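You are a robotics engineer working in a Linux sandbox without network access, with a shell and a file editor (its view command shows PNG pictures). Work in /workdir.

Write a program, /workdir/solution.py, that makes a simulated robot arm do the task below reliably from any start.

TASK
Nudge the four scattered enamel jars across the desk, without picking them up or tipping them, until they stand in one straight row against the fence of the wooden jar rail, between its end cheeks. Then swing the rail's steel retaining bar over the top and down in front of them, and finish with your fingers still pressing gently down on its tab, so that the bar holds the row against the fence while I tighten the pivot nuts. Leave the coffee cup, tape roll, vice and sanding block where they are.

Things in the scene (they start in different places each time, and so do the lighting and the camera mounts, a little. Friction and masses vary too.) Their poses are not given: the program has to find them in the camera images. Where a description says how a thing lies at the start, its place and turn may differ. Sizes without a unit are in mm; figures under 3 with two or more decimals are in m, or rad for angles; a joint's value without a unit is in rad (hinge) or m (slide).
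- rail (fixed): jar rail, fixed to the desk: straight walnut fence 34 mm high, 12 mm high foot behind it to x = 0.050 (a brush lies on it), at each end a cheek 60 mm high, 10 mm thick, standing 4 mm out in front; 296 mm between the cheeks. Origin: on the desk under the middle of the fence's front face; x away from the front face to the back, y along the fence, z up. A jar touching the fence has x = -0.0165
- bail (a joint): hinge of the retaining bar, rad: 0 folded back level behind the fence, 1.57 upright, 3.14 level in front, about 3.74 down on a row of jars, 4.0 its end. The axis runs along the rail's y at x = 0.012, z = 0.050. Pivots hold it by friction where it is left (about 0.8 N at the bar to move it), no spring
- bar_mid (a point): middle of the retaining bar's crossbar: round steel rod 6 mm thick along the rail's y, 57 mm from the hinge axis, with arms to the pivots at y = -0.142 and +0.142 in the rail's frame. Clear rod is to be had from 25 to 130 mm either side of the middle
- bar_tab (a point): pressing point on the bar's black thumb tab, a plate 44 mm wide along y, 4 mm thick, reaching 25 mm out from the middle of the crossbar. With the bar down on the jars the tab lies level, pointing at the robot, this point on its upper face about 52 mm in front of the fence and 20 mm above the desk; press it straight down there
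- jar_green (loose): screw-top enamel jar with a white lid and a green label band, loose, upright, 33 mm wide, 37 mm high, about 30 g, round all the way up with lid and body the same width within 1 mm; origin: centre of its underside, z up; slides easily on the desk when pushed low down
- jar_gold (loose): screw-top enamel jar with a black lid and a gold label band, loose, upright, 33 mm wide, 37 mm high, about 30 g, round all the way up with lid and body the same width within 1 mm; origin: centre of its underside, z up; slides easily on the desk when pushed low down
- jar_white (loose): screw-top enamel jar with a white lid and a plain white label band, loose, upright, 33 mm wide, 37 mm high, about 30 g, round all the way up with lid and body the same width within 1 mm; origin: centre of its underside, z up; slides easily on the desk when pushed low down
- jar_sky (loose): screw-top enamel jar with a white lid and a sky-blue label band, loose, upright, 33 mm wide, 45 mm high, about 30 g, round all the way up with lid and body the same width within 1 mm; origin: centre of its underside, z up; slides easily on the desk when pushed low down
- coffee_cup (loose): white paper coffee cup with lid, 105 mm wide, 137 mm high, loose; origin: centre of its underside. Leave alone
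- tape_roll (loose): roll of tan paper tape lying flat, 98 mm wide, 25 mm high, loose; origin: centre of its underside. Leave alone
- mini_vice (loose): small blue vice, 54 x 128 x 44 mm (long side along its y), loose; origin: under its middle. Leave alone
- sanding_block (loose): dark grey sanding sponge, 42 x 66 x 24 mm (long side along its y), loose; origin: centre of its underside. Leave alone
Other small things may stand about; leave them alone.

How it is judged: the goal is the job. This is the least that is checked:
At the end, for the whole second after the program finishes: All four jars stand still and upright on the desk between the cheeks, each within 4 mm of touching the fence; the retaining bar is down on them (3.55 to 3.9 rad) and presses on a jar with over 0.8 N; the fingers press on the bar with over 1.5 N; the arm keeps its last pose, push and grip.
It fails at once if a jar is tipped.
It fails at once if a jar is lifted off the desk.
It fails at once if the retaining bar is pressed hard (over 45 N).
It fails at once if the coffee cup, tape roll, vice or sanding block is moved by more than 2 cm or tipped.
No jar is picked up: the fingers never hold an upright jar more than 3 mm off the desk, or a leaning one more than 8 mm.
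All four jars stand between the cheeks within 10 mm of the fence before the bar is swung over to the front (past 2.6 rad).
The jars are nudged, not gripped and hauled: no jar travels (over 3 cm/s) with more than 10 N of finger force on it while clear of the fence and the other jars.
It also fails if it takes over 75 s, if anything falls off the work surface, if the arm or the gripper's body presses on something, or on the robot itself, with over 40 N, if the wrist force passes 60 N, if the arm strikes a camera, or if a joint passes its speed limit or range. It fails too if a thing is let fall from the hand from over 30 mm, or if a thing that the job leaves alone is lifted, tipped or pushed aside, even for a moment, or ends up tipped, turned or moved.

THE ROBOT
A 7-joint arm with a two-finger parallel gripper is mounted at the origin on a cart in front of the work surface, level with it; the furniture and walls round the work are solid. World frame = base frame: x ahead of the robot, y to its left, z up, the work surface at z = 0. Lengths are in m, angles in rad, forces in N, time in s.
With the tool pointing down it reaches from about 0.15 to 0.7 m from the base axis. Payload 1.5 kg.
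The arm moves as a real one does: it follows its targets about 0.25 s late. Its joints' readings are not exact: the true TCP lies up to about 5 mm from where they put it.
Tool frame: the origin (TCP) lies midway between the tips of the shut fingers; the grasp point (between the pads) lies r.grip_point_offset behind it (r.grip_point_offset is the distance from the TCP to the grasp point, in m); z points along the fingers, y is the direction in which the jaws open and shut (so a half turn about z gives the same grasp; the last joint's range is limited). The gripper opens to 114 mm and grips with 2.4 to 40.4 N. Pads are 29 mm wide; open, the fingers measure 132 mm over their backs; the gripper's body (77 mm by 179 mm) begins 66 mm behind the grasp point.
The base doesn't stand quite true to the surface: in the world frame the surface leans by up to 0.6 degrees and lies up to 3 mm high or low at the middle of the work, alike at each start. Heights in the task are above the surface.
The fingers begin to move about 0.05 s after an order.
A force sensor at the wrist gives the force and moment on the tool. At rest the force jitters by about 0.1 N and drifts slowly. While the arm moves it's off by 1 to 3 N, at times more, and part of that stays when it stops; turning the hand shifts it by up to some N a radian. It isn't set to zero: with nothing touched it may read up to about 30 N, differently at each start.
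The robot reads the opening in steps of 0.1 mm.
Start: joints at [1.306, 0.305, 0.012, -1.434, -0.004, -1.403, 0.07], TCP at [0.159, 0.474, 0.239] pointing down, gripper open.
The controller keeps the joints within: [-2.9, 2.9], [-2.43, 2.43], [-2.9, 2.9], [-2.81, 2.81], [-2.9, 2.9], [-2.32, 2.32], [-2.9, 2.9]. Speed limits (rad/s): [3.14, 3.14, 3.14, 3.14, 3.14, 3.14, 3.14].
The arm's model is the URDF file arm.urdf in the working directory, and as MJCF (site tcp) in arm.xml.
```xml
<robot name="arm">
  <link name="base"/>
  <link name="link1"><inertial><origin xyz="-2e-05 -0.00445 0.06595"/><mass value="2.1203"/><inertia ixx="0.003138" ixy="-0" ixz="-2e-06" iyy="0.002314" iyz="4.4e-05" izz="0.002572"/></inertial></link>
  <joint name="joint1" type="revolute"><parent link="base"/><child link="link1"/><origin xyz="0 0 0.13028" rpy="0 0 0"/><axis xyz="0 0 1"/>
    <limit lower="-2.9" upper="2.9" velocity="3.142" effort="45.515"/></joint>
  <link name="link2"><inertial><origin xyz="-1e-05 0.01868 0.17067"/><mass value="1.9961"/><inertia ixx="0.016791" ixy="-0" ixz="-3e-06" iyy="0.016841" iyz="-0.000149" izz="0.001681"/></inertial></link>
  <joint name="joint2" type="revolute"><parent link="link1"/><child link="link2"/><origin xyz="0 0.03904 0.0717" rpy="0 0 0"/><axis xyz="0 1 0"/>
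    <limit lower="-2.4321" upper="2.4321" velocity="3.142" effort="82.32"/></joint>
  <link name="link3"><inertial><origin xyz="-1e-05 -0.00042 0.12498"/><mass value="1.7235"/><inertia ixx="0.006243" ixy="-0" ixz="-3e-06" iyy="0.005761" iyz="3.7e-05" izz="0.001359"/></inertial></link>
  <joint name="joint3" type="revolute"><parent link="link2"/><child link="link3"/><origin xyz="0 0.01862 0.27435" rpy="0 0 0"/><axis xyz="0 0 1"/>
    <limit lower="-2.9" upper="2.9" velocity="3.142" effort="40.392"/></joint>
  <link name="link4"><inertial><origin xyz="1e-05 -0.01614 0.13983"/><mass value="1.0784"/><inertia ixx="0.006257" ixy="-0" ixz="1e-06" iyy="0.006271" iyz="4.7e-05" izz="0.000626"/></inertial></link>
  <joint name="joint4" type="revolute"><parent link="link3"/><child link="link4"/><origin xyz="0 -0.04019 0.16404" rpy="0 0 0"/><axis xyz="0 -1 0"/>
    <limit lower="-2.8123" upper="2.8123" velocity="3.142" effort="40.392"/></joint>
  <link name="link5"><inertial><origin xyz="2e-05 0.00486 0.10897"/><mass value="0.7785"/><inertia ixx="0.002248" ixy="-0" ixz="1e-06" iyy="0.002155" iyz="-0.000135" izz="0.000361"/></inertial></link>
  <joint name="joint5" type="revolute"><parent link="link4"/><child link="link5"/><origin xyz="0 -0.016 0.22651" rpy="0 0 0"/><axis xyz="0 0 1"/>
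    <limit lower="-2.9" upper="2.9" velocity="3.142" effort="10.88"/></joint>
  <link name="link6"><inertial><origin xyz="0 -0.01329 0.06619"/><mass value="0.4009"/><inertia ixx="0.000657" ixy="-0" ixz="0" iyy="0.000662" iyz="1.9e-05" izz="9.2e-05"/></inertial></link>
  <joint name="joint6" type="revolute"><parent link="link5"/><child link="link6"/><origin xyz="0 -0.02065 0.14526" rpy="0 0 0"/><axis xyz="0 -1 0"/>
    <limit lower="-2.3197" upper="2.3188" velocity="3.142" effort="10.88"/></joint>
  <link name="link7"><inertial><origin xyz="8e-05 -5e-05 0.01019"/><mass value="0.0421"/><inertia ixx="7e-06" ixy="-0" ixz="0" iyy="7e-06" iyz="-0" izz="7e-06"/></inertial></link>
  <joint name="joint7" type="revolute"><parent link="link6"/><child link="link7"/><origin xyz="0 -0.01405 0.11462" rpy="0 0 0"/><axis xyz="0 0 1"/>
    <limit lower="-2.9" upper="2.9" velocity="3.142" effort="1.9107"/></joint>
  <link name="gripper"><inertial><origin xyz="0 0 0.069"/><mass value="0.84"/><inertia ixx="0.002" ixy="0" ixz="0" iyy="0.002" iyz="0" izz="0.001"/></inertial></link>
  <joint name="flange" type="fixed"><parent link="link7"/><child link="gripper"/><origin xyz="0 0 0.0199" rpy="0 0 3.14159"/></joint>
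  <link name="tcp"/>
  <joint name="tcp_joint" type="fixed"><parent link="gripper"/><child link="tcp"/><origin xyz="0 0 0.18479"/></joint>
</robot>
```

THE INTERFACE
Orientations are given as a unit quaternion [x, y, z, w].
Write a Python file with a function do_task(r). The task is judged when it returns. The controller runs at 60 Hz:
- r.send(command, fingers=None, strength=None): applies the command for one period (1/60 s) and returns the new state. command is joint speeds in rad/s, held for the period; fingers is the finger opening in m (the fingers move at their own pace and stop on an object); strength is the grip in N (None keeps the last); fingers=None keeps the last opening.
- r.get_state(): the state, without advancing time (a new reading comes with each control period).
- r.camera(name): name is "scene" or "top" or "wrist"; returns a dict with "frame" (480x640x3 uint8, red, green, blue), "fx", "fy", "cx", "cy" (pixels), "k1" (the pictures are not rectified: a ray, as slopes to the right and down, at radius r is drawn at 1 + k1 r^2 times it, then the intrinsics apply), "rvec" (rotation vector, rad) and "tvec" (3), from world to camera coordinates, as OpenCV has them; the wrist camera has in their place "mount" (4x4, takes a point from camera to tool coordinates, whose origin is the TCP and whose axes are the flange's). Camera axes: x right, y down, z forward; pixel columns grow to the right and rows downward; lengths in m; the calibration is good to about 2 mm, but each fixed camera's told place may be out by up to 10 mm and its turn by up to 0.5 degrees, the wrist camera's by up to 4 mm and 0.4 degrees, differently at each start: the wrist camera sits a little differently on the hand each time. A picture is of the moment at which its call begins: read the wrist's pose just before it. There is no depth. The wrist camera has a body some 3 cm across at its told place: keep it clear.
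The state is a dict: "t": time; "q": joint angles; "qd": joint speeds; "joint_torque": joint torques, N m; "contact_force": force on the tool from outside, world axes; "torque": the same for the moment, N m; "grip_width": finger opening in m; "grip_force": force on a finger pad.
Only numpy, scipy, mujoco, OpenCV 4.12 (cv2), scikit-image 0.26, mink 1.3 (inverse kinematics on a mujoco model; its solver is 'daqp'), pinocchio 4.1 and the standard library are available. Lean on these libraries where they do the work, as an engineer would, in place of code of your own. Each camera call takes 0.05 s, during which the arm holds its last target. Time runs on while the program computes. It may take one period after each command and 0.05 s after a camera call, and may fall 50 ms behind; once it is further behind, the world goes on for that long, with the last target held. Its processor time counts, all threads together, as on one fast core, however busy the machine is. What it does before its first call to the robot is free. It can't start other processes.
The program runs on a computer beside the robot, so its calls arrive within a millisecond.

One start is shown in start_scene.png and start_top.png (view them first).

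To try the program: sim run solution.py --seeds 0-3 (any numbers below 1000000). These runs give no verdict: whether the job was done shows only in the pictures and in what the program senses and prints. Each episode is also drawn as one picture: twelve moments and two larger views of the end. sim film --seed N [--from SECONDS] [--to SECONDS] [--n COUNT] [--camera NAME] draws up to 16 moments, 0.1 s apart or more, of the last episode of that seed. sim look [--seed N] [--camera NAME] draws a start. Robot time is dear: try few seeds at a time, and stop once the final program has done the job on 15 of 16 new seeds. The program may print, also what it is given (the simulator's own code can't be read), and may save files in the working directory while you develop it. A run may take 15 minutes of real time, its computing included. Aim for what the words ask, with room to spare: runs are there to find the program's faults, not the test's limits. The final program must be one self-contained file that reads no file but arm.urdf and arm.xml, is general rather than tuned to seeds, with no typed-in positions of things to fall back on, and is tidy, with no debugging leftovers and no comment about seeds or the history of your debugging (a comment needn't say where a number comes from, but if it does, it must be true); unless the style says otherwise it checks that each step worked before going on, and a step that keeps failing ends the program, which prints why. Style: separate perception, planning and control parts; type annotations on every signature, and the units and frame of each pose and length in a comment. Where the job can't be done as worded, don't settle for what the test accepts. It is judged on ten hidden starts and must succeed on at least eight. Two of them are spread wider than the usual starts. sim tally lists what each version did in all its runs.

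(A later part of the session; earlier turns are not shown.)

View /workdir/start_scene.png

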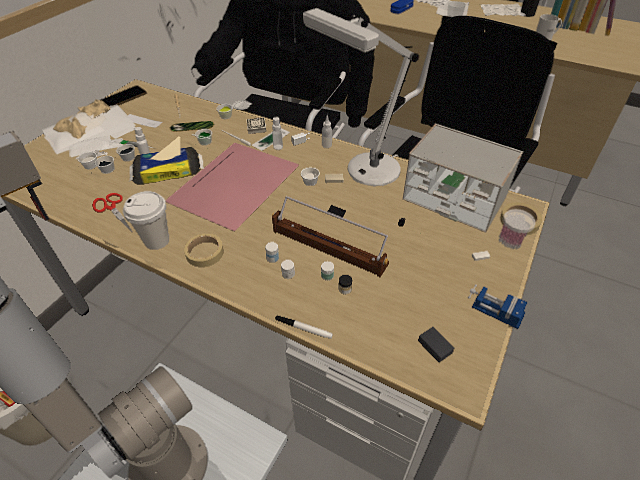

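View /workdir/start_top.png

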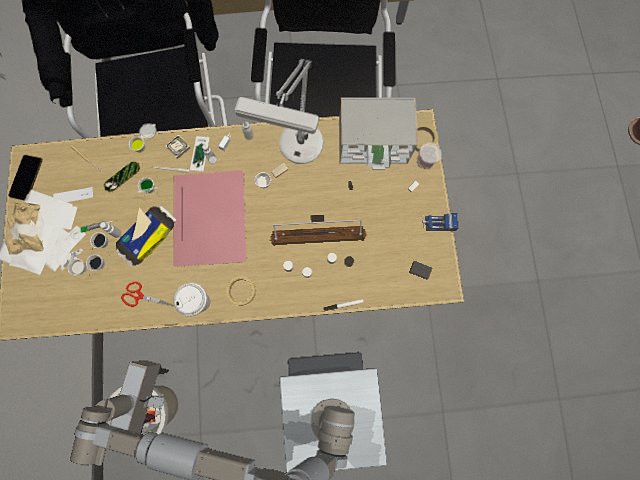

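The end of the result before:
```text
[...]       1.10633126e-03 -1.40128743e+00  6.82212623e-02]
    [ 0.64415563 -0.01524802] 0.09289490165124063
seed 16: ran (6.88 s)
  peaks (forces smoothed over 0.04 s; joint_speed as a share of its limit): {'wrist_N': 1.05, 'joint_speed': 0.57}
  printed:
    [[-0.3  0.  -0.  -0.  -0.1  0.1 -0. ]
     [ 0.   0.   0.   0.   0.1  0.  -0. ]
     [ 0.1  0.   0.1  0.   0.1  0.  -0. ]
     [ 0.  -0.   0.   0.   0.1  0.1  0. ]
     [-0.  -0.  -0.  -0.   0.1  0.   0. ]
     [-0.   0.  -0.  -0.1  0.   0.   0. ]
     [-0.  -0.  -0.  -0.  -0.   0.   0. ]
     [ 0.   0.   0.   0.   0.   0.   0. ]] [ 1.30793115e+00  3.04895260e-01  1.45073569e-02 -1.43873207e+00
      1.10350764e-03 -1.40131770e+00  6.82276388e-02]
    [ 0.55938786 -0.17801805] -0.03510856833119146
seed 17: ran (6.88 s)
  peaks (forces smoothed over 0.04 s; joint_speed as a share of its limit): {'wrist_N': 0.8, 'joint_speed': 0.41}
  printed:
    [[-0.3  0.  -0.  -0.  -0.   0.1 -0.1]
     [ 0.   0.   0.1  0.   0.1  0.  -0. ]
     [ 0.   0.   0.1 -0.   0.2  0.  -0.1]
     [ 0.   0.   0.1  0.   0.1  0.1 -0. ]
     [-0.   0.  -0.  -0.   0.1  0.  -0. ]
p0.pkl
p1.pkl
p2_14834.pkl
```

```bash
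cd /workdir; python -c "
import pickle,cv2,numpy as np
d,o,yaw=pickle.load(open('data/p2_14834.pkl','rb'));print(o,yaw,d['a_wrist']['mount'],d['a_wrist']['pose'],d['b_wrist']['pose'])
f=lambda n:d[n]['frame'][...,::-1]
z=lambda im,k:cv2.resize(np.clip((im/255.)**.6*255,0,255).astype('uint8'),None,fx=k,fy=k,interpolation=cv2.INTER_CUBIC)
cv2.imwrite('m.png',np.vstack([np.hstack([f('a_wrist'),f('b_wrist')]),np.hstack([z(f('b_wrist')[110:270,40:200],4),z(f('b_wrist')[110:270,440:600],4)]),z(f('b_wrist')[90:290,160:480],4)]))
"
```

View /workdir/m.png

```text
[ 0.61051054 -0.02111778] 0.008651171978422675 [[ 1.00150895e-03 -9.57589612e-01 -2.88133877e-01  8.06826526e-02]
 [ 9.99999406e-01  1.08274406e-03 -1.22568401e-04 -1.48650789e-02]
 [ 4.29345470e-04 -2.88133584e-01  9.57590128e-01 -1.65297595e-01]
 [ 0.00000000e+00  0.00000000e+00  0.00000000e+00  1.00000000e+00]] (array([ 0.42161143, -0.04092719,  0.23211755]), array([[ 0.95746729,  0.0040146 ,  0.28851391],
       [ 0.00500061, -0.9999839 , -0.00268059],
       [ 0.28849851,  0.00400932, -0.95747195]])) (array([ 0.5522183 , -0.03993018,  0.11258645]), array([[ 0.97500167,  0.00591679,  0.22211875],
       [ 0.00671937, -0.99997334, -0.0028578 ],
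       [ 0.22209592,  0.00427886, -0.97501543]]))
```

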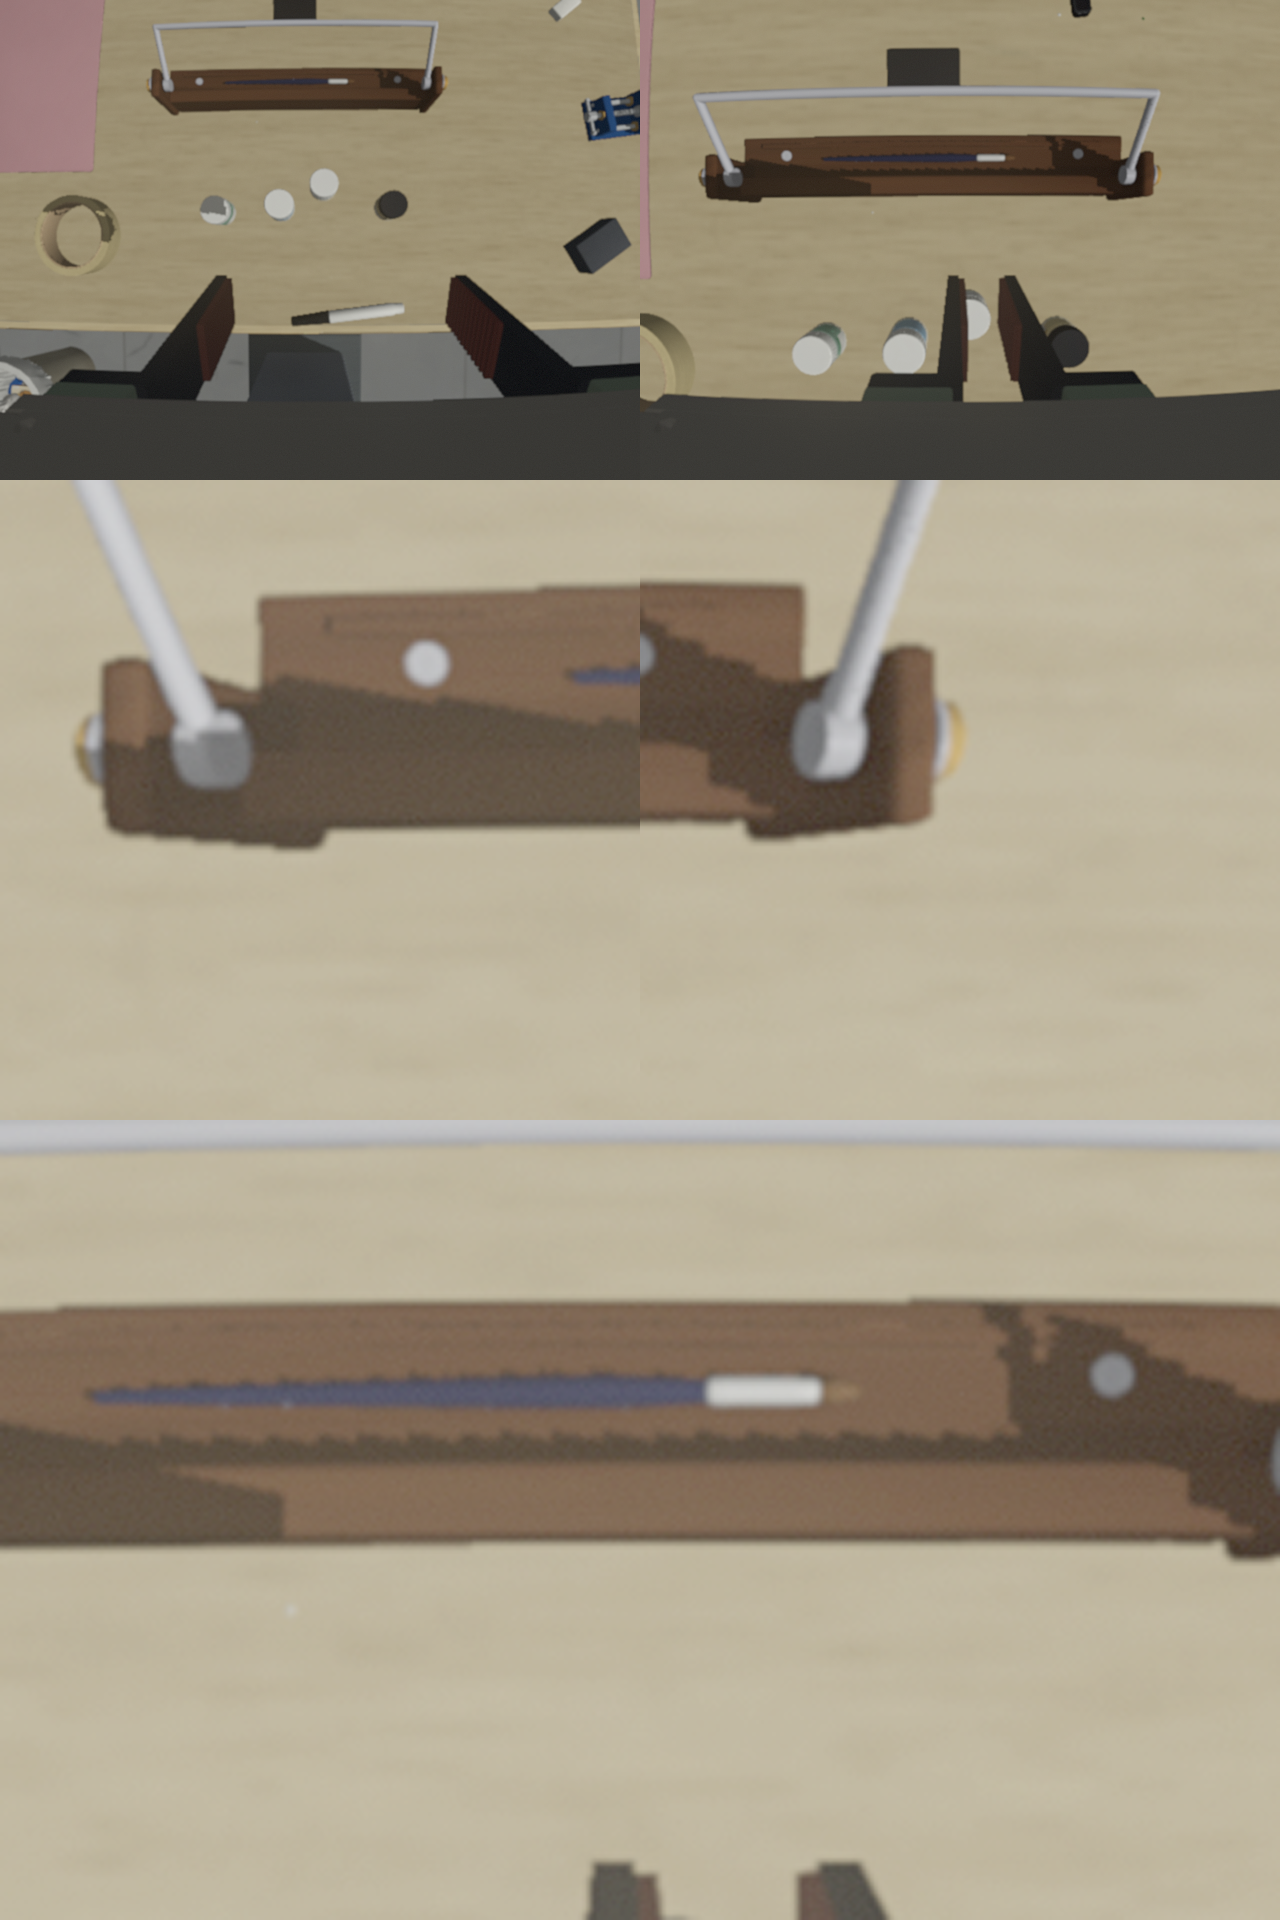

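```bash
cd /workdir; cat > solution.py <<'E'
"""Nudge four jars into a row against the jar rail's fence, then close its bar and hold it down.

Lengths are in m, angles in rad, forces in N and times in s. The frames are:
  world  the arm's base: x ahead, y left, z up.
  rail   on the desk under the middle of the fence's front face: x to the back, y along it, z up.
  tool   at the TCP: z along the fingers, y along the jaws' travel, x towards the wrist camera.
"""
from __future__ import annotations

from dataclasses import dataclass, replace
from typing import Any, Callable

import cv2
import mink
import mujoco
import numpy as np
from scipy.ndimage import gaussian_filter1d
from scipy.optimize import least_squares
from scipy.spatial.transform import Rotation, Slerp

Array = np.ndarray

# The jars (m). Their height is midway between the two sizes.
JAR_COUNT = 4
JAR_RADIUS = 0.0165
JAR_HEIGHT = 0.041

# The rail and its bar (m, rail frame).
CHEEK_INNER, CHEEK_OUTER, CHEEK_FRONT, CHEEK_TOP = 0.148, 0.158, -0.004, 0.060
FOOT_BACK, FOOT_TOP = 0.050, 0.012
HINGE = np.array([0.012, 0.0, 0.050])
BAR_RADIUS, BAR_HALF_LENGTH, ROD_WIDTH = 0.057, 0.142, 0.006
TAB_LENGTH, TAB_HALF_WIDTH, TAB_HALF_THICKNESS = 0.025, 0.022, 0.002
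BAR_DOWN = 3.74  # rad, hinge angle with the bar on the jars and its tab level

# The fingers (m, tool frame).
PAD_HALF_WIDTH = 0.0145
FINGER_HALF_WIDTH = 0.016
FINGER_THICKNESS = 0.009
FINGER_TAPER = 0.08  # thickness gained per length up from the tip
NOTCH = 0.018  # opening at which the pads' front edges cradle a jar without gripping it
NOTCH_REACH = PAD_HALF_WIDTH + float(np.sqrt(JAR_RADIUS**2 - (NOTCH / 2) ** 2))  # TCP to jar axis
STANDOFF = 0.006  # gap left between notch and jar while the fingers come down


class StepFailed(Exception):
    """A step did not work; the message says why."""


@dataclass(frozen=True)
class Rail:
    """Pose of the rail frame in the world frame."""

    origin: Array  # m
    yaw: float  # rad, about z

    def turn(self, vectors: Array) -> Array:
        """Rail-frame directions (..., 3) in world axes."""
        c, s = np.cos(self.yaw), np.sin(self.yaw)
        return np.asarray(vectors) @ np.array([[c, s, 0.0], [-s, c, 0.0], [0.0, 0.0, 1.0]])

    def to_world(self, points: Array) -> Array:
        """Rail-frame points (..., 3; m) in the world frame."""
        return self.origin + self.turn(points)

    def to_rail(self, points: Array) -> Array:
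        """World points (..., 3; m) in the rail frame."""
        return (points - self.origin) @ self.turn(np.eye(3)).T


def hinge_direction(angle: float) -> Array:
    """Unit vector (rail frame) from the hinge axis to the crossbar at a hinge angle (rad)."""
    return np.array([np.cos(angle), 0.0, np.sin(angle)])


def crossbar_point(angle: float, y: float = 0.0) -> Array:
    """Point (m, rail frame) on the crossbar's axis, y (m) from its middle."""
    return HINGE + BAR_RADIUS * hinge_direction(angle) + [0.0, y, 0.0]


def tab_point(angle: float, out: float, y: float = 0.0) -> Array:
    """Point (m, rail frame) in the tab's mid-plane, `out` (m) from the crossbar's axis."""
    return crossbar_point(angle, y) + out * hinge_direction(angle - BAR_DOWN + np.pi)


# ----------------------------------------------------------------------------------------------
# Perception
# ----------------------------------------------------------------------------------------------

CLEAR_ROWS = 266  # wrist picture rows above the fingertips
Outline = Callable[[Array], "tuple[Array, Array]"]  # parameters -> points (m), outward directions


@dataclass(frozen=True)
class View:
    """A picture with its calibration; `pose` (4x4, m) takes camera points to the view's frame."""

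    shot: dict[str, Any]
    pose: Array

    def project(self, points: Array) -> Array:
        """Pixels (..., 2) at which points (..., 3; m, the view's frame) are drawn."""
        local = (points - self.pose[:3, 3]) @ self.pose[:3, :3]
        slopes = local[..., :2] / local[..., 2:]
        radius2 = np.minimum((slopes**2).sum(-1, keepdims=True), 3.0)
        slopes = slopes * (1 + self.shot["k1"] * radius2)
        return slopes * [self.shot["fx"], self.shot["fy"]] + [self.shot["cx"], self.shot["cy"]]

    def log_colour(self) -> Array:
        """Logarithm of red, green and blue: differences in it do not depend on the lighting."""
        return np.log(self.shot["frame"].astype(np.float32) + 6.0)

    def brightness(self) -> Array:
        """The green channel, 0 to 1."""
        return self.shot["frame"][..., 1].astype(np.float32) / 255.0

    def greyness(self) -> Array:
        """0 on the yellow desk and the walnut, 1 on white, black, steel, green and blue things."""
        colour = self.log_colour()
        warmth = colour[..., 0] - colour[..., 2]
        return np.clip((np.median(warmth[:CLEAR_ROWS:4, ::4]) - warmth) / 0.3, 0.0, 1.0)


def fixed_view(shot: dict[str, Any]) -> View:
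    """World-frame view of a fixed camera."""
    to_camera = np.eye(4)
    to_camera[:3, :3] = Rotation.from_rotvec(np.ravel(shot["rvec"])).as_matrix()
    to_camera[:3, 3] = np.ravel(shot["tvec"])
    return View(shot, np.linalg.inv(to_camera))


def sample(image: Array, pixels: Array) -> Array:
    """Image values at pixels (rows, columns, 2), interpolated."""
    return cv2.remap(image, pixels.astype(np.float32), None, cv2.INTER_LINEAR,
                     borderMode=cv2.BORDER_REPLICATE)


def plane_grid(xs: Array, ys: Array, z: float) -> Array:
    """Points (len(xs), len(ys), 3; m) of a level grid."""
    return np.stack(np.meshgrid(xs, ys, [z], indexing="ij"), -1)[:, :, 0]


def fit_outline(view: View, image: Array, outline: Outline, guess: Array,
                reaches: tuple[float, ...], min_step: float) -> tuple[Array, float]:
    """Fit an outline's parameters to edges across which `image` rises outwards.

    Each round searches its reach (pixels) either side of the outline for a rise of at least
    `min_step` per pixel. Returns the parameters and the share of the outline that lies on an edge.
    """
    params, share = np.array(guess, float), 0.0
    for reach in reaches:
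        points, outward = outline(params)
        pixels = view.project(points)
        normals = view.project(points + 1e-4 * outward) - pixels
        normals /= np.linalg.norm(normals, axis=1, keepdims=True)
        steps = np.arange(-reach - 2, reach + 2.01, 0.25)
        profiles = sample(image, pixels[:, None] + steps[:, None] * normals[:, None])
        rise = 4 * gaussian_filter1d(profiles, 3.0, axis=1, order=1)[:, 8:-8]
        found = rise.max(1) > min_step
        if found.sum() < 2 * len(params):
            return params, 0.0
        edges = pixels + steps[8:-8][rise.argmax(1), None] * normals

        def misses(trial: Array) -> Array:
            return ((view.project(outline(trial)[0]) - edges) * normals).sum(1)[found]

        params = least_squares(misses, params, loss="soft_l1", f_scale=0.3, x_scale=1e-3,
                               max_nfev=15).x
        share = float((np.abs(misses(params)) < 1.2).sum() / len(points))
    return params, share


def calibrate_mount(shot: dict[str, Any], opening: float) -> Array:
    """Camera-to-tool transform (4x4, m), shifted so that the open fingertips lie where seen."""
    back = opening / 2 + FINGER_THICKNESS
    points, outward = [], []
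    for side in (-1.0, 1.0):
        for inset in np.linspace(0.0015, 0.0045, 6):
            points.append([FINGER_HALF_WIDTH, side * (back - inset), 0.0])
            outward.append([1.0, 0.0, 0.0])
        for up in np.linspace(0.005, 0.020, 8):
            points.append([FINGER_HALF_WIDTH, side * (back + FINGER_TAPER * up), -up])
            outward.append([0.0, side, 0.0])
    view = View(shot, np.array(shot["mount"], float))

    def outline(shift: Array) -> tuple[Array, Array]:
        return np.array(points) - shift, np.array(outward)

    shift, share = fit_outline(view, view.brightness(), outline, np.zeros(3), (14, 8, 3, 2), 0.02)
    if share < 0.7 or np.linalg.norm(shift) > 0.010:
        raise StepFailed("the wrist camera does not show the fingertips where they should be")
    mount = view.pose.copy()
    mount[:3, 3] += shift
    return mount


def find_rail(view: View) -> Rail:
    """Rough rail pose (world) from above: the best rail-sized walnut strip within reach."""
    cell = 0.003
    grid = plane_grid(np.arange(0.25, 0.85, cell), np.arange(-0.5, 0.5, cell), 0.025)
    colour = sample(view.log_colour(), view.project(grid))
    colour -= np.median(colour.reshape(-1, 3), axis=0)
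    walnut = ((colour[..., 0] - colour[..., 1] > 0.12) & (colour[..., 1] < -0.25)).astype(np.float32)
    x, y, _ = np.moveaxis(plane_grid(*[np.arange(-60, 61) * cell] * 2, 0.0), -1, 0)
    candidates = []
    for yaw in np.radians(np.arange(-45, 46, 2)):
        across = np.abs(x * np.cos(yaw) + y * np.sin(yaw))
        along = np.abs(y * np.cos(yaw) - x * np.sin(yaw))
        inside = (across < FOOT_BACK / 2) & (along < CHEEK_OUTER)
        around = (across < FOOT_BACK / 2 + 0.018) & (along < CHEEK_OUTER + 0.018) & ~inside
        score = cv2.filter2D(walnut, -1, inside / inside.sum() - around / around.sum())
        _, best, _, (column, row) = cv2.minMaxLoc(score)
        candidates.append((best, yaw, row, column))
    best, yaw, row, column = max(candidates)
    if best < 0.35:
        raise StepFailed("the top camera does not show the rail")
    middle = Rail(grid[row, column] * [1, 1, 0], float(yaw))
    return Rail(middle.to_world([-FOOT_BACK / 2, 0.0, 0.0]), float(yaw))


def fit_rail(view: View, guess: Rail, reach: float) -> Rail:
    """Rail pose (world) from its outline seen from above and in front; `reach` in pixels.

    The rail's known length fixes its distance from the camera, and so the desk's height.
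    """
    points, outward = [], []
    for y in np.linspace(-0.135, 0.135, 28):
        points += [[0.0, y, 0.0], [FOOT_BACK, y, FOOT_TOP]]
        outward += [[-1.0, 0.0, 0.0], [1.0, 0.0, 0.0]]
    for side in (-1.0, 1.0):
        for x in np.linspace(0.0, 0.024, 13):
            points.append([x, side * CHEEK_OUTER, CHEEK_TOP - 0.0015])
            outward.append([0.0, side, 0.0])

    def outline(params: Array) -> tuple[Array, Array]:
        rail = Rail(params[:3], params[3])
        return rail.to_world(points), rail.turn(outward)

    params, share = fit_outline(view, view.brightness(), outline, np.r_[guess.origin, guess.yaw],
                                (reach, reach / 2, 3, 2), 0.02)
    if share < 0.6 or abs(params[2]) > 0.015:
        raise StepFailed("the wrist camera does not show the rail's outline")
    return Rail(params[:3], float(params[3]))


def jar_outline(view: View, rail: Rail, place: Array) -> tuple[Array, Array]:
    """Silhouette (m, world) and its outward directions for a jar at `place` (m, rail xy)."""
    angles = np.linspace(0, 2 * np.pi, 48, endpoint=False)
    outward = np.c_[np.cos(angles), np.sin(angles), np.zeros_like(angles)]
    points = rail.to_world(np.r_[place, 0.0]) + JAR_RADIUS * outward
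    faces_away = ((points - view.pose[:3, 3]) * outward).sum(1) > 0
    points[faces_away, 2] += JAR_HEIGHT
    return points, outward


def fit_jar(view: View, rail: Rail, guess: Array, reach: float) -> Array | None:
    """Place (m, rail xy) of the jar within `reach` pixels of `guess`, or None if none is there."""
    start, outward = jar_outline(view, rail, guess)

    def outline(params: Array) -> tuple[Array, Array]:
        return start + rail.turn(np.r_[params[:2] - guess, 0.0]) + params[2] * outward, outward

    params, share = fit_outline(view, -view.greyness(), outline, np.r_[guess, 0.0],
                                (reach, reach / 2, 2), 0.08)
    return params[:2] if share > 0.45 and abs(params[2]) < 0.0025 else None


def find_jars(view: View, rail: Rail) -> Array:
    """Places (n, 2; m, rail xy) of up to four jars in front of the fence, by their round lids."""
    cell = 0.0015
    grid = plane_grid(np.arange(-0.28, 0.015, cell), np.arange(-0.25, 0.25, cell), JAR_HEIGHT)
    pixels = view.project(rail.to_world(grid))
    grey = sample(view.greyness(), pixels)
    radius = np.hypot(*np.mgrid[-18:19, -18:19]) * cell
    lid, ring = radius < JAR_RADIUS, (radius > JAR_RADIUS + 0.001) & (radius < JAR_RADIUS + 0.008)
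    score = cv2.filter2D(grey, -1, lid / lid.sum() - ring / ring.sum())
    score[(pixels[..., 1] > CLEAR_ROWS) | (grid[..., 0] > -0.010)] = 0.0
    jars = []
    while len(jars) < JAR_COUNT:
        _, best, _, (column, row) = cv2.minMaxLoc(score)
        if best < 0.35:
            break
        cv2.circle(score, (column, row), int(1.7 * JAR_RADIUS / cell), 0.0, -1)
        place = fit_jar(view, rail, grid[row, column, :2], 5)
        if place is not None:
            jars.append(place)
    return np.array(jars).reshape(-1, 2)


def find_clutter(view: View, rail: Rail, jars: Array) -> Array:
    """Points (n, 2; m, rail xy) in front of the rail that are neither bare desk nor jar."""
    grid = plane_grid(np.arange(-0.28, -0.012, 0.003), np.arange(-0.28, 0.28, 0.003), 0.008)
    pixels = view.project(rail.to_world(grid))
    colour = sample(cv2.blur(view.log_colour(), (3, 3)), pixels)
    known = np.zeros(view.shot["frame"].shape[:2], np.float32)
    known[CLEAR_ROWS:] = 1.0
    for place in jars:
        hull = cv2.convexHull(view.project(jar_outline(view, rail, place)[0]).astype(np.int32))
        cv2.fillConvexPoly(known, hull, 1.0)
    free = sample(cv2.dilate(known, np.ones((11, 11))), pixels) == 0
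    odd = free & (np.abs(colour - np.median(colour[free], axis=0)).max(-1) > 0.2)
    odd = cv2.morphologyEx(odd.astype(np.uint8), cv2.MORPH_OPEN, np.ones((2, 2)))
    rim = odd > cv2.erode(odd, np.ones((3, 3)))
    return grid[rim][:, :2]


def find_bar_angle(view: View, rail: Rail) -> float:
    """Hinge angle (rad) at which the rod and the tab best cover grey and black pixels."""
    angles = np.arange(-0.1, 4.0, 0.01)
    rods, tabs = [], []
    for angle in angles:
        middle = crossbar_point(angle)
        crossbar = middle + np.outer(np.linspace(-1, 1, 31), [0.0, BAR_HALF_LENGTH, 0.0])
        spoke = HINGE + np.outer(np.linspace(0.5, 1.0, 10), middle - HINGE)
        rods.append(np.r_[crossbar, spoke + crossbar[0] - middle, spoke + crossbar[-1] - middle])
        tabs.append(tab_point(angle, 0.75 * TAB_LENGTH)
                    + np.outer(np.linspace(-0.8, 0.8, 9), [0.0, TAB_HALF_WIDTH, 0.0]))
    grey = cv2.GaussianBlur(view.greyness(), (0, 0), 2.5)
    dark = (view.brightness() < 0.6 * np.median(view.brightness()[:CLEAR_ROWS])) * grey
    rod_score = sample(grey, view.project(rail.to_world(np.array(rods)))).mean(1)
    tab_score = sample(dark, view.project(rail.to_world(np.array(tabs)))).mean(1)
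    best = int(np.argmax(rod_score + 0.3 * tab_score))
    if rod_score[best] < 0.45:
        raise StepFailed("the wrist camera does not show the retaining bar")
    return float(angles[best])


# ----------------------------------------------------------------------------------------------
# Planning
# ----------------------------------------------------------------------------------------------

ROW_HALF_LENGTH = 0.111  # m, furthest place for a jar's axis that is well clear of the bar's arms
SEATED_GAP = 0.002  # m, largest gap to the fence that needs no further nudge
WANTED_CLEARANCE, LEAST_CLEARANCE = 0.014, 0.002  # m


@dataclass(frozen=True)
class Push:
    """A straight nudge of one jar; `start` and `end` are places of its axis (m, rail xy)."""

    jar: int
    start: Array
    end: Array

    @property
    def ends_at_fence(self) -> bool:
        return is_seated(self.end)


def is_seated(place: Array) -> bool:
    """Whether a jar at `place` (m, rail xy) stands in the row."""
    return bool(place[0] > -JAR_RADIUS - SEATED_GAP and abs(place[1]) < ROW_HALF_LENGTH + 0.007)


def push_clearance(start: Array, ends: Array, others: Array, clutter: Array) -> Array:
    """Least gap (m) that jar and fingers keep from other jars and clutter, for each of `ends`."""
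    lengths = np.linalg.norm(ends - start, axis=1, keepdims=True)
    ahead = (ends - start) / lengths
    things = np.r_[others, clutter] - start
    along = ahead @ things.T
    aside = np.abs(ahead[:, ::-1] * [-1, 1] @ things.T)
    jar_gap = np.hypot(along - np.clip(along, 0, lengths), aside) - JAR_RADIUS
    rear = -(NOTCH_REACH + STANDOFF + FINGER_HALF_WIDTH + 0.003)
    front = lengths - NOTCH_REACH + FINGER_HALF_WIDTH
    half_width = NOTCH / 2 + FINGER_THICKNESS + FINGER_TAPER * JAR_HEIGHT
    beyond = np.stack([np.maximum(rear - along, along - front), aside - half_width])
    finger_gap = np.hypot(*np.maximum(beyond, 0)) + np.minimum(beyond.max(0), 0)
    radii = np.r_[np.full(len(others), JAR_RADIUS), np.zeros(len(clutter))]
    return (np.minimum(jar_gap, finger_gap) - radii).min(1)


def push_options(places: Array, jar: int, clutter: Array) -> list[tuple[float, Push]]:
    """Feasible nudges of one jar with their costs: to the fence, or a short way aside."""
    start = places[jar]
    slots = np.r_[np.linspace(-ROW_HALF_LENGTH, ROW_HALF_LENGTH, 38),
                  np.clip(start[1], -ROW_HALF_LENGTH, ROW_HALF_LENGTH)]
    headings = np.radians([-80, -60, -40, 40, 60, 80])
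    ends = np.r_[np.c_[np.full(len(slots), -JAR_RADIUS), slots],
                 start + 0.045 * np.c_[np.cos(headings), np.sin(headings)]]
    aside = np.arange(len(ends)) >= len(slots)
    slant = np.abs(np.arctan2(*(ends - start).T[::-1]))
    usable = np.where(aside, ends[:, 0] < -JAR_RADIUS - 0.010, slant < np.radians(40))
    ends, aside, slant = ends[usable], aside[usable], slant[usable]
    clearance = push_clearance(start, ends, np.delete(places, jar, 0), clutter)
    squeeze = np.maximum(WANTED_CLEARANCE - clearance, 0) / WANTED_CLEARANCE
    costs = slant**2 * ~aside + 3 * squeeze**2 + 1.5 * aside
    return [(float(cost), Push(jar, start, end))
            for cost, end, gap in zip(costs, ends, clearance) if gap > LEAST_CLEARANCE]


def plan_pushes(jars: Array, clutter: Array) -> list[Push]:
    """Cheapest order and directions of nudges that seat all jars (m, rail xy), by beam search."""
    cheeks = [[CHEEK_FRONT, side * y] for side in (-1, 1) for y in (CHEEK_INNER, CHEEK_OUTER)]
    near = np.linalg.norm(clutter[:, None] - jars, axis=2).min(1) < 0.11
    clutter = np.r_[clutter[near], cheeks]
    beam: list[tuple[float, Array, list[Push]]] = [(0.0, jars, [])]
    finished: list[tuple[float, list[Push]]] = []
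    for _ in range(JAR_COUNT + 3):
        children: dict[tuple[int, ...], tuple[float, Array, list[Push]]] = {}
        for cost, places, pushes in beam:
            loose = [jar for jar, place in enumerate(places) if not is_seated(place)]
            if not loose:
                finished.append((cost, pushes))
            for jar in loose:
                for extra, push in push_options(places, jar, clutter):
                    moved = places.copy()
                    moved[jar] = push.end
                    key = tuple(np.round(moved.ravel() / 0.012).astype(int))
                    if key not in children or cost + extra < children[key][0]:
                        children[key] = (cost + extra, moved, pushes + [push])
        bound = min((cost for cost, _ in finished), default=np.inf)
        beam = sorted((child for child in children.values() if child[0] < bound),
                      key=lambda child: child[0])[:60]
    if not finished:
        raise StepFailed("there is no way to nudge the jars to the fence clear of other things")
    return min(finished, key=lambda plan: plan[0])[1]


def tab_press_point(angle: float) -> Array:
    """TCP (m, rail frame) at which the shut fingertips rest on the tab's raised outer edge."""
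    return tab_point(angle, TAB_LENGTH) + [0.008, 0.0, TAB_HALF_THICKNESS]


def hand_rotation(yaw: float, tilt: float) -> Array:
    """Tool axes in the world: fingers down, tips leading by `tilt` towards `yaw` (rad)."""
    return Rotation.from_euler("ZY", [yaw, -tilt]).as_matrix() @ np.diag([1.0, -1.0, -1.0])


# ----------------------------------------------------------------------------------------------
# Control
# ----------------------------------------------------------------------------------------------

PERIOD = 1 / 60  # s
MAX_JOINT_SPEED = 2.0  # rad/s
BUMP_FORCE = 15.0  # N, above which a contact is taken for a collision


class Arm:
    """Cartesian control of the TCP. Positions (m), rotations and forces (N) are in the world."""

    def __init__(self, robot: Any) -> None:
        model = mujoco.MjModel.from_xml_path("arm.xml")
        self.robot = robot
        self.target = mink.Configuration(model)
        self.reading = mink.Configuration(model)
        self.tcp_task = mink.FrameTask("tcp", "site", 1.0, 0.3, lm_damping=1e-3)
        self.elbow_task = mink.PostureTask(model, cost=[0, 0, 0.003, 0, 0, 0, 0])
        self.elbow_task.set_target(np.zeros(model.nq))
        self.limits = [mink.ConfigurationLimit(model)]
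        self.state = robot.get_state()
        self.forces = [np.array(self.state["contact_force"])]
        self.zero = self.forces[0]
        self.opening = float(self.state["grip_width"])
        self.strength = 10.0
        self.synchronise()

    def tool_pose(self) -> Array:
        """Measured tool-to-world transform (4x4, m)."""
        self.reading.update(np.array(self.state["q"]))
        return self.reading.get_transform_frame_to_world("tcp", "site").as_matrix()

    def synchronise(self) -> None:
        """Take the readings of the resting arm as its target, which removes any standing offset."""
        self.target.update(np.array(self.state["q"]))
        pose = self.tool_pose()
        self.position, self.rotation = pose[:3, 3], pose[:3, :3]

    def force(self, periods: int = 3) -> Array:
        """Contact force (N) since the last tare, averaged over the last few periods."""
        return np.mean(self.forces[-periods:], axis=0) - self.zero

    def tare(self) -> None:
        self.zero = np.mean(self.forces[-8:], axis=0)

    def step(self, position: Array, rotation: Array | None = None) -> None:
        """Aim the TCP at a pose for one period."""
        self.position = np.array(position, float)
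        self.rotation = self.rotation if rotation is None else rotation
        self.tcp_task.set_target(mink.SE3.from_rotation_and_translation(
            mink.SO3.from_matrix(self.rotation), self.position))
        speeds = mink.solve_ik(self.target, [self.tcp_task, self.elbow_task], PERIOD, "daqp",
                               damping=1e-6, limits=self.limits)
        speeds /= max(1.0, np.abs(speeds).max() / MAX_JOINT_SPEED)
        self.target.integrate_inplace(speeds, PERIOD)
        self.state = self.robot.send(speeds, fingers=self.opening, strength=self.strength)
        self.forces.append(np.array(self.state["contact_force"]))

    def check_for_bump(self) -> None:
        """On a collision, take the load off and give up."""
        force = self.force()
        if np.linalg.norm(force) > BUMP_FORCE:
            self.step(self.tool_pose()[:3, 3] + 0.003 * force / np.linalg.norm(force))
            self.hold(0.4)
            raise StepFailed(f"the hand ran into something ({np.linalg.norm(force):.0f} N)")

    def hold(self, duration: float) -> None:
        for _ in range(round(duration / PERIOD)):
            self.step(self.position)

    def settle(self) -> None:
        """Wait, touching nothing, until the arm has caught up; then tare the force sensor."""
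        self.hold(0.3)
        for _ in range(20):
            before = self.tool_pose()
            self.hold(0.05)
            change = self.tool_pose() - before
            if np.linalg.norm(change[:3, 3]) < 2e-4 and np.abs(change[:3, :3]).max() < 2e-3:
                break
        self.tare()

    def move(self, position: Array, rotation: Array | None = None, speed: float = 0.2) -> None:
        """Move smoothly in a straight line at a mean `speed` (m/s), watching for collisions."""
        start = self.position
        ends = Rotation.from_matrix([self.rotation, self.rotation if rotation is None else rotation])
        distance = np.linalg.norm(position - start)
        duration = max(distance / speed, np.sqrt(distance / 0.15),
                       (ends[1] * ends[0].inv()).magnitude() / 1.1, 0.1)
        shares = ease(duration)
        for share, turned in zip(shares, Slerp([0, 1], ends)(shares).as_matrix()):
            self.step(start + share * (position - start), turned)
            self.check_for_bump()

    def creep_until_touch(self, direction: Array, distance: float, speed: float,
                          force: float) -> bool:
        """Creep along a unit direction until resisted with `force` (N); False if nothing is met."""
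        for _ in range(round(distance / speed / PERIOD)):
            self.step(self.position + direction * speed * PERIOD)
            self.check_for_bump()
            if -self.force() @ direction > force:
                return True
        return False

    def press_down(self, force: float, duration: float) -> float:
        """Regulate the downward push to `force` (N); returns the push reached."""
        for _ in range(round(duration / PERIOD)):
            rise = np.clip(0.0005 * (self.force()[2] - force), -0.003, 0.003)
            self.step(self.position + [0.0, 0.0, rise * PERIOD])
            self.check_for_bump()
        return float(self.force(15)[2])

    def set_fingers(self, opening: float, strength: float = 10.0) -> None:
        """Order an opening (m) and grip (N); the fingers move during the following periods."""
        self.opening, self.strength = opening, strength

    def wait_for_fingers(self) -> float:
        """Hold still until the fingers have stopped; returns their opening (m)."""
        self.hold(0.15)
        for _ in range(20):
            before = self.state["grip_width"]
            self.hold(0.1)
            if abs(self.state["grip_width"] - before) < 3e-4:
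                break
        return float(self.state["grip_width"])

    def look(self, mount: Array) -> View:
        """World-frame wrist picture; `mount` (4x4, m) takes camera points to the tool frame."""
        self.state = self.robot.get_state()
        pose = self.tool_pose()
        return View(self.robot.camera("wrist"), pose @ mount)


def ease(duration: float) -> Array:
    """Shares from 0 to 1, one per period, that start and stop gently over `duration` (s)."""
    count = int(np.ceil(duration / PERIOD))
    return (1 - np.cos(np.pi * np.arange(1, count + 1) / count)) / 2


# ----------------------------------------------------------------------------------------------
# The task
# ----------------------------------------------------------------------------------------------

ATTEMPTS = 3
TIME_LIMIT = 75.0  # s
SURVEY_TCP = np.array([-0.22, -0.015, 0.25])  # m, rail frame: shows the desk before the rail
CLOSE_UP_TCP = np.array([-0.065, -0.015, 0.11])  # m, rail frame: camera above the row
SURVEY_TILT, CLOSE_UP_TILT = 0.29, 0.22  # rad
PUSH_TILT = 0.14  # rad, so that only the very tips touch a jar
PUSH_HEIGHT, HOVER_HEIGHT = 0.008, 0.068  # m, TCP above the desk
CREEP_ZONE = 0.005  # m before an expected contact
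GRIP_Y, GRIP_DEPTH = 0.06, 0.012  # m: place along the crossbar, and fingertips below its axis
ROD_OPENING = 0.026  # m
RELEASE_ANGLE = 2.75  # rad, at which the gripping fingers are still above the jars
HOLD_FORCE = 5.0  # N
UP = np.array([0.0, 0.0, 1.0])


class Job:
    """The steps of the task, each checked before the next."""

    def __init__(self, robot: Any) -> None:
        self.arm = Arm(robot)
        self.mount = calibrate_mount(robot.camera("wrist"), self.arm.opening)  # camera to tool
        self.rail = find_rail(fixed_view(robot.camera("top")))
        self.clutter = np.zeros((0, 2))  # m, rail xy

    def run(self) -> None:
        self.line_up_jars()
        self.swing_bar_over()
        self.press_tab()

    def look_from(self, tcp: Array, tilt: float, speed: float = 0.2) -> View:
        """Wrist picture with the TCP at a point (m, rail frame), facing the fence."""
        self.arm.move(self.rail.to_world(tcp), hand_rotation(self.rail.yaw, tilt), speed)
        self.arm.settle()
        self.arm.synchronise()
        return self.arm.look(self.mount)

    def close_up(self) -> View:
        """Picture from above the row, from which the rail's pose is renewed."""
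        view = self.look_from(CLOSE_UP_TCP, CLOSE_UP_TILT)
        self.rail = fit_rail(view, self.rail, 14)
        return view

    def survey(self) -> Array:
        """Places (m, rail xy) of all jars; the clutter round them is noted as well."""
        for shift in (0.0, -0.03, 0.03):
            view = self.look_from(SURVEY_TCP + [shift, shift, 0.0], SURVEY_TILT, 0.25)
            self.rail = fit_rail(view, self.rail, 20)
            jars = find_jars(view, self.rail)
            if len(jars) == JAR_COUNT:
                self.clutter = find_clutter(view, self.rail, jars)
                return jars
        raise StepFailed(f"only {len(jars)} of the jars can be seen")

    def line_up_jars(self) -> None:
        """Nudge the jars until the camera shows all of them against the fence."""
        self.arm.set_fingers(NOTCH)
        jars = self.survey()
        self.close_up()
        for _ in range(ATTEMPTS):
            for push in plan_pushes(jars, self.clutter):
                if not self.nudge(push):
                    break
            jars = find_jars(self.close_up(), self.rail)
            if len(jars) < JAR_COUNT:
                jars = self.survey()
                self.close_up()
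            if all(is_seated(place) for place in jars):
                gaps = np.round(1000 * (-JAR_RADIUS - jars[:, 0]), 1)
                print(f"Jars in a row; gaps to the fence {gaps} mm.")
                return
        raise StepFailed("the jars will not stand against the fence")

    def nudge(self, push: Push) -> bool:
        """Push a jar low down in the notch between the fingertips; False if it is not there."""
        arm, rail = self.arm, self.rail
        way = push.end - push.start
        heading = float(np.arctan2(way[1], way[0]))
        ahead = rail.turn([np.cos(heading), np.sin(heading), 0.0])

        def behind(place: Array, gap: float, height: float) -> Array:
            """TCP (m, world) with the notch `gap` short of a jar at `place` (m, rail xy)."""
            return rail.to_world(np.r_[place, height]) - (NOTCH_REACH + gap) * ahead

        arm.move(behind(push.start, STANDOFF, HOVER_HEIGHT),
                 hand_rotation(rail.yaw + heading, PUSH_TILT))
        arm.settle()
        start = fit_jar(arm.look(self.mount), rail, push.start, 12)
        if start is None:
            return False
        end = start + way * (push.end[0] - start[0]) / way[0] if push.ends_at_fence else push.end
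        arm.move(behind(start, STANDOFF, PUSH_HEIGHT), speed=0.08)
        arm.hold(0.25)
        if push.ends_at_fence:
            arm.move(behind(end, CREEP_ZONE, PUSH_HEIGHT), speed=0.055)
            arm.creep_until_touch(ahead, CREEP_ZONE + 0.008, 0.006, 2.0)
        else:
            arm.move(behind(end, 0.0, PUSH_HEIGHT), speed=0.055)
        arm.step(arm.position - 0.002 * ahead)
        arm.move(arm.position - 0.008 * ahead)
        arm.hold(0.1)
        arm.move(arm.position + (HOVER_HEIGHT - PUSH_HEIGHT) * UP)
        arm.hold(0.1)
        return True

    def swing_bar_over(self) -> None:
        """Carry the crossbar over the top until the camera shows it in front of the fence."""
        for attempt in range(ATTEMPTS + 1):
            view = self.close_up() if attempt else self.arm.look(self.mount)
            angle = find_bar_angle(view, self.rail)
            print(f"Bar at {angle:.2f} rad.")
            if angle > RELEASE_ANGLE - 0.35:
                self.bar_angle = angle
                return
            if attempt < ATTEMPTS:
                self.carry_bar(angle)
        raise StepFailed("the retaining bar will not swing over")

    def carry_bar(self, angle: float) -> None:
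        """Pinch the crossbar lightly at a hinge angle (rad), follow its arc and let go."""
        arm, rail = self.arm, self.rail

        def pinch_at(hinge_angle: float) -> Array:
            """TCP (m, world) with the crossbar between the pads."""
            return rail.to_world(crossbar_point(hinge_angle, GRIP_Y)) - GRIP_DEPTH * UP

        arm.set_fingers(ROD_OPENING)
        arm.move(pinch_at(angle) + 0.04 * UP, hand_rotation(rail.yaw - np.pi / 2, 0.0))
        arm.hold(0.2)
        arm.move(pinch_at(angle), speed=0.06)
        arm.settle()
        arm.set_fingers(0.0, 4.0)
        if arm.wait_for_fingers() > ROD_WIDTH / 2:
            across, give = rail.turn([1.0, 0.0, 0.0]), 0.0
            for share in ease(1.3 * (RELEASE_ANGLE - angle)):
                strain = arm.force() @ across
                give += 0.001 * (strain - np.clip(strain, -2.0, 2.0)) * PERIOD
                arm.step(pinch_at(angle + share * (RELEASE_ANGLE - angle)) + give * across)
                arm.check_for_bump()
            arm.hold(0.3)
        arm.set_fingers(0.016)
        arm.wait_for_fingers()
        arm.move(arm.position + 0.055 * UP)

    def press_tab(self) -> None:
        """Bring the bar down on the jars by its tab with the fingers shut, and keep pressing."""
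        arm, rail = self.arm, self.rail
        first, last = self.bar_angle - 0.15, BAR_DOWN - 0.12
        arm.set_fingers(0.0, 20.0)
        arm.move(rail.to_world(tab_press_point(first)) + 0.012 * UP,
                 hand_rotation(rail.yaw - np.pi / 2, 0.0))
        arm.settle()
        arm.move(rail.to_world(tab_press_point(first)))
        for share in ease(2.5 * max(last - first, 0.1)):
            arm.step(rail.to_world(tab_press_point(first + share * (last - first))))
            arm.check_for_bump()
        arm.hold(0.3)
        if not arm.creep_until_touch(-UP, 0.018, 0.004, 3.0):
            raise StepFailed("the bar does not come to rest on the jars")
        force = arm.press_down(HOLD_FORCE, 2.0)
        height = rail.to_rail(arm.tool_pose()[:3, 3])[2]
        if abs(height - tab_press_point(BAR_DOWN)[2]) > 0.009:
            raise StepFailed(f"the tab stopped {1000 * height:.0f} mm above the desk")
        print(f"Holding the tab down with {force:.1f} N, {1000 * height:.1f} mm above the desk.")


def do_task(r: Any) -> None:
    try:
        Job(r).run()
    except StepFailed as failure:
        print(f"Stopped: {failure}.")
E
cat > off1.py <<'E'
import pickle,time,numpy as np,cv2,solution as S
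np.set_printoptions(precision=4,suppress=True,linewidth=160)
of=S.fit_outline
def fo(*a):
    t=time.time();r=of(*a);print('   fit',r,round(time.time()-t,3));return r
S.fit_outline=fo
def T(p): M=np.eye(4);M[:3,3]=p[0];M[:3,:3]=p[1];return M
d1=pickle.load(open('data/p1.pkl','rb'))
S.calibrate_mount(d1['start_wrist'],.1142);m1=S.calibrate_mount(d1['a_wrist'],.1142)
t=time.time();print(S.find_rail(S.fixed_view(d1['start_top'])),time.time()-t)
d,o,yaw=pickle.load(open('data/p2_14834.pkl','rb'))
m=S.calibrate_mount(d['a_wrist'],.1142)
r=S.find_rail(S.fixed_view(d['start_top']));print(r)
va,vb=[S.View(d[k],T(d[k]['pose'])@m) for k in('a_wrist','b_wrist')]
ra=S.fit_rail(va,r,20);rb=S.fit_rail(vb,ra,14)
t=time.time();j=S.find_jars(va,ra);print(j,time.time()-t);c=S.find_clutter(va,ra,j);print(len(c))
t=time.time();print(S.find_bar_angle(va,ra),S.find_bar_angle(vb,rb),time.time()-t)
t=time.time();print(S.plan_pushes(j,c),time.time()-t)
ims=[]
for v,rr in((va,ra),(vb,rb)):
    im=cv2.resize(v.shot['frame'][:320,:,::-1],None,fx=2.5,fy=2.5,interpolation=cv2.INTER_CUBIC)
    def dr(P,col):
        for p in v.project(P): cv2.circle(im,tuple(np.round((p+.5)*2.5-.5).astype(int)),1,col,-1)
    for p in j: dr(S.jar_outline(v,rr,p)[0],(0,0,255))
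    dr(rr.to_world(np.c_[c,np.full(len(c),.008)]),(255,0,0))
    a=S.find_bar_angle(v,rr)
    dr(rr.to_world(np.array([S.crossbar_point(a,y) for y in np.linspace(-.142,.142,20)]+[S.tab_point(a,.025,y) for y in(-.022,0,.022)])),(0,0,255))
    dr(rr.to_world(np.array([[x,y,z] for y in np.linspace(-.158,.158,30) for x,z in((0,0),(.05,.012))]+[[x,s*.158,.0585] for s in(-1,1) for x in np.linspace(0,.024,7)])),(0,255,0))
    ims.append(im)
cv2.imwrite('m.png',np.vstack(ims))
E
python off1.py
```

View /workdir/m.png

```text
   fit (array([ 0.004 , -0.0025,  0.0095]), 0.5714285714285714) 0.016
Traceback (most recent call last):
  File "/workdir/off1.py", line 9, in <module>
    S.calibrate_mount(d1['start_wrist'],.1142);m1=S.calibrate_mount(d1['a_wrist'],.1142)
    ~~~~~~~~~~~~~~~~~^^^^^^^^^^^^^^^^^^^^^^^^^
  File "/workdir/solution.py", line 191, in calibrate_mount
    raise StepFailed("the wrist camera does not show the fingertips where they should be")
solution.StepFailed: the wrist camera does not show the fingertips where they should be
```

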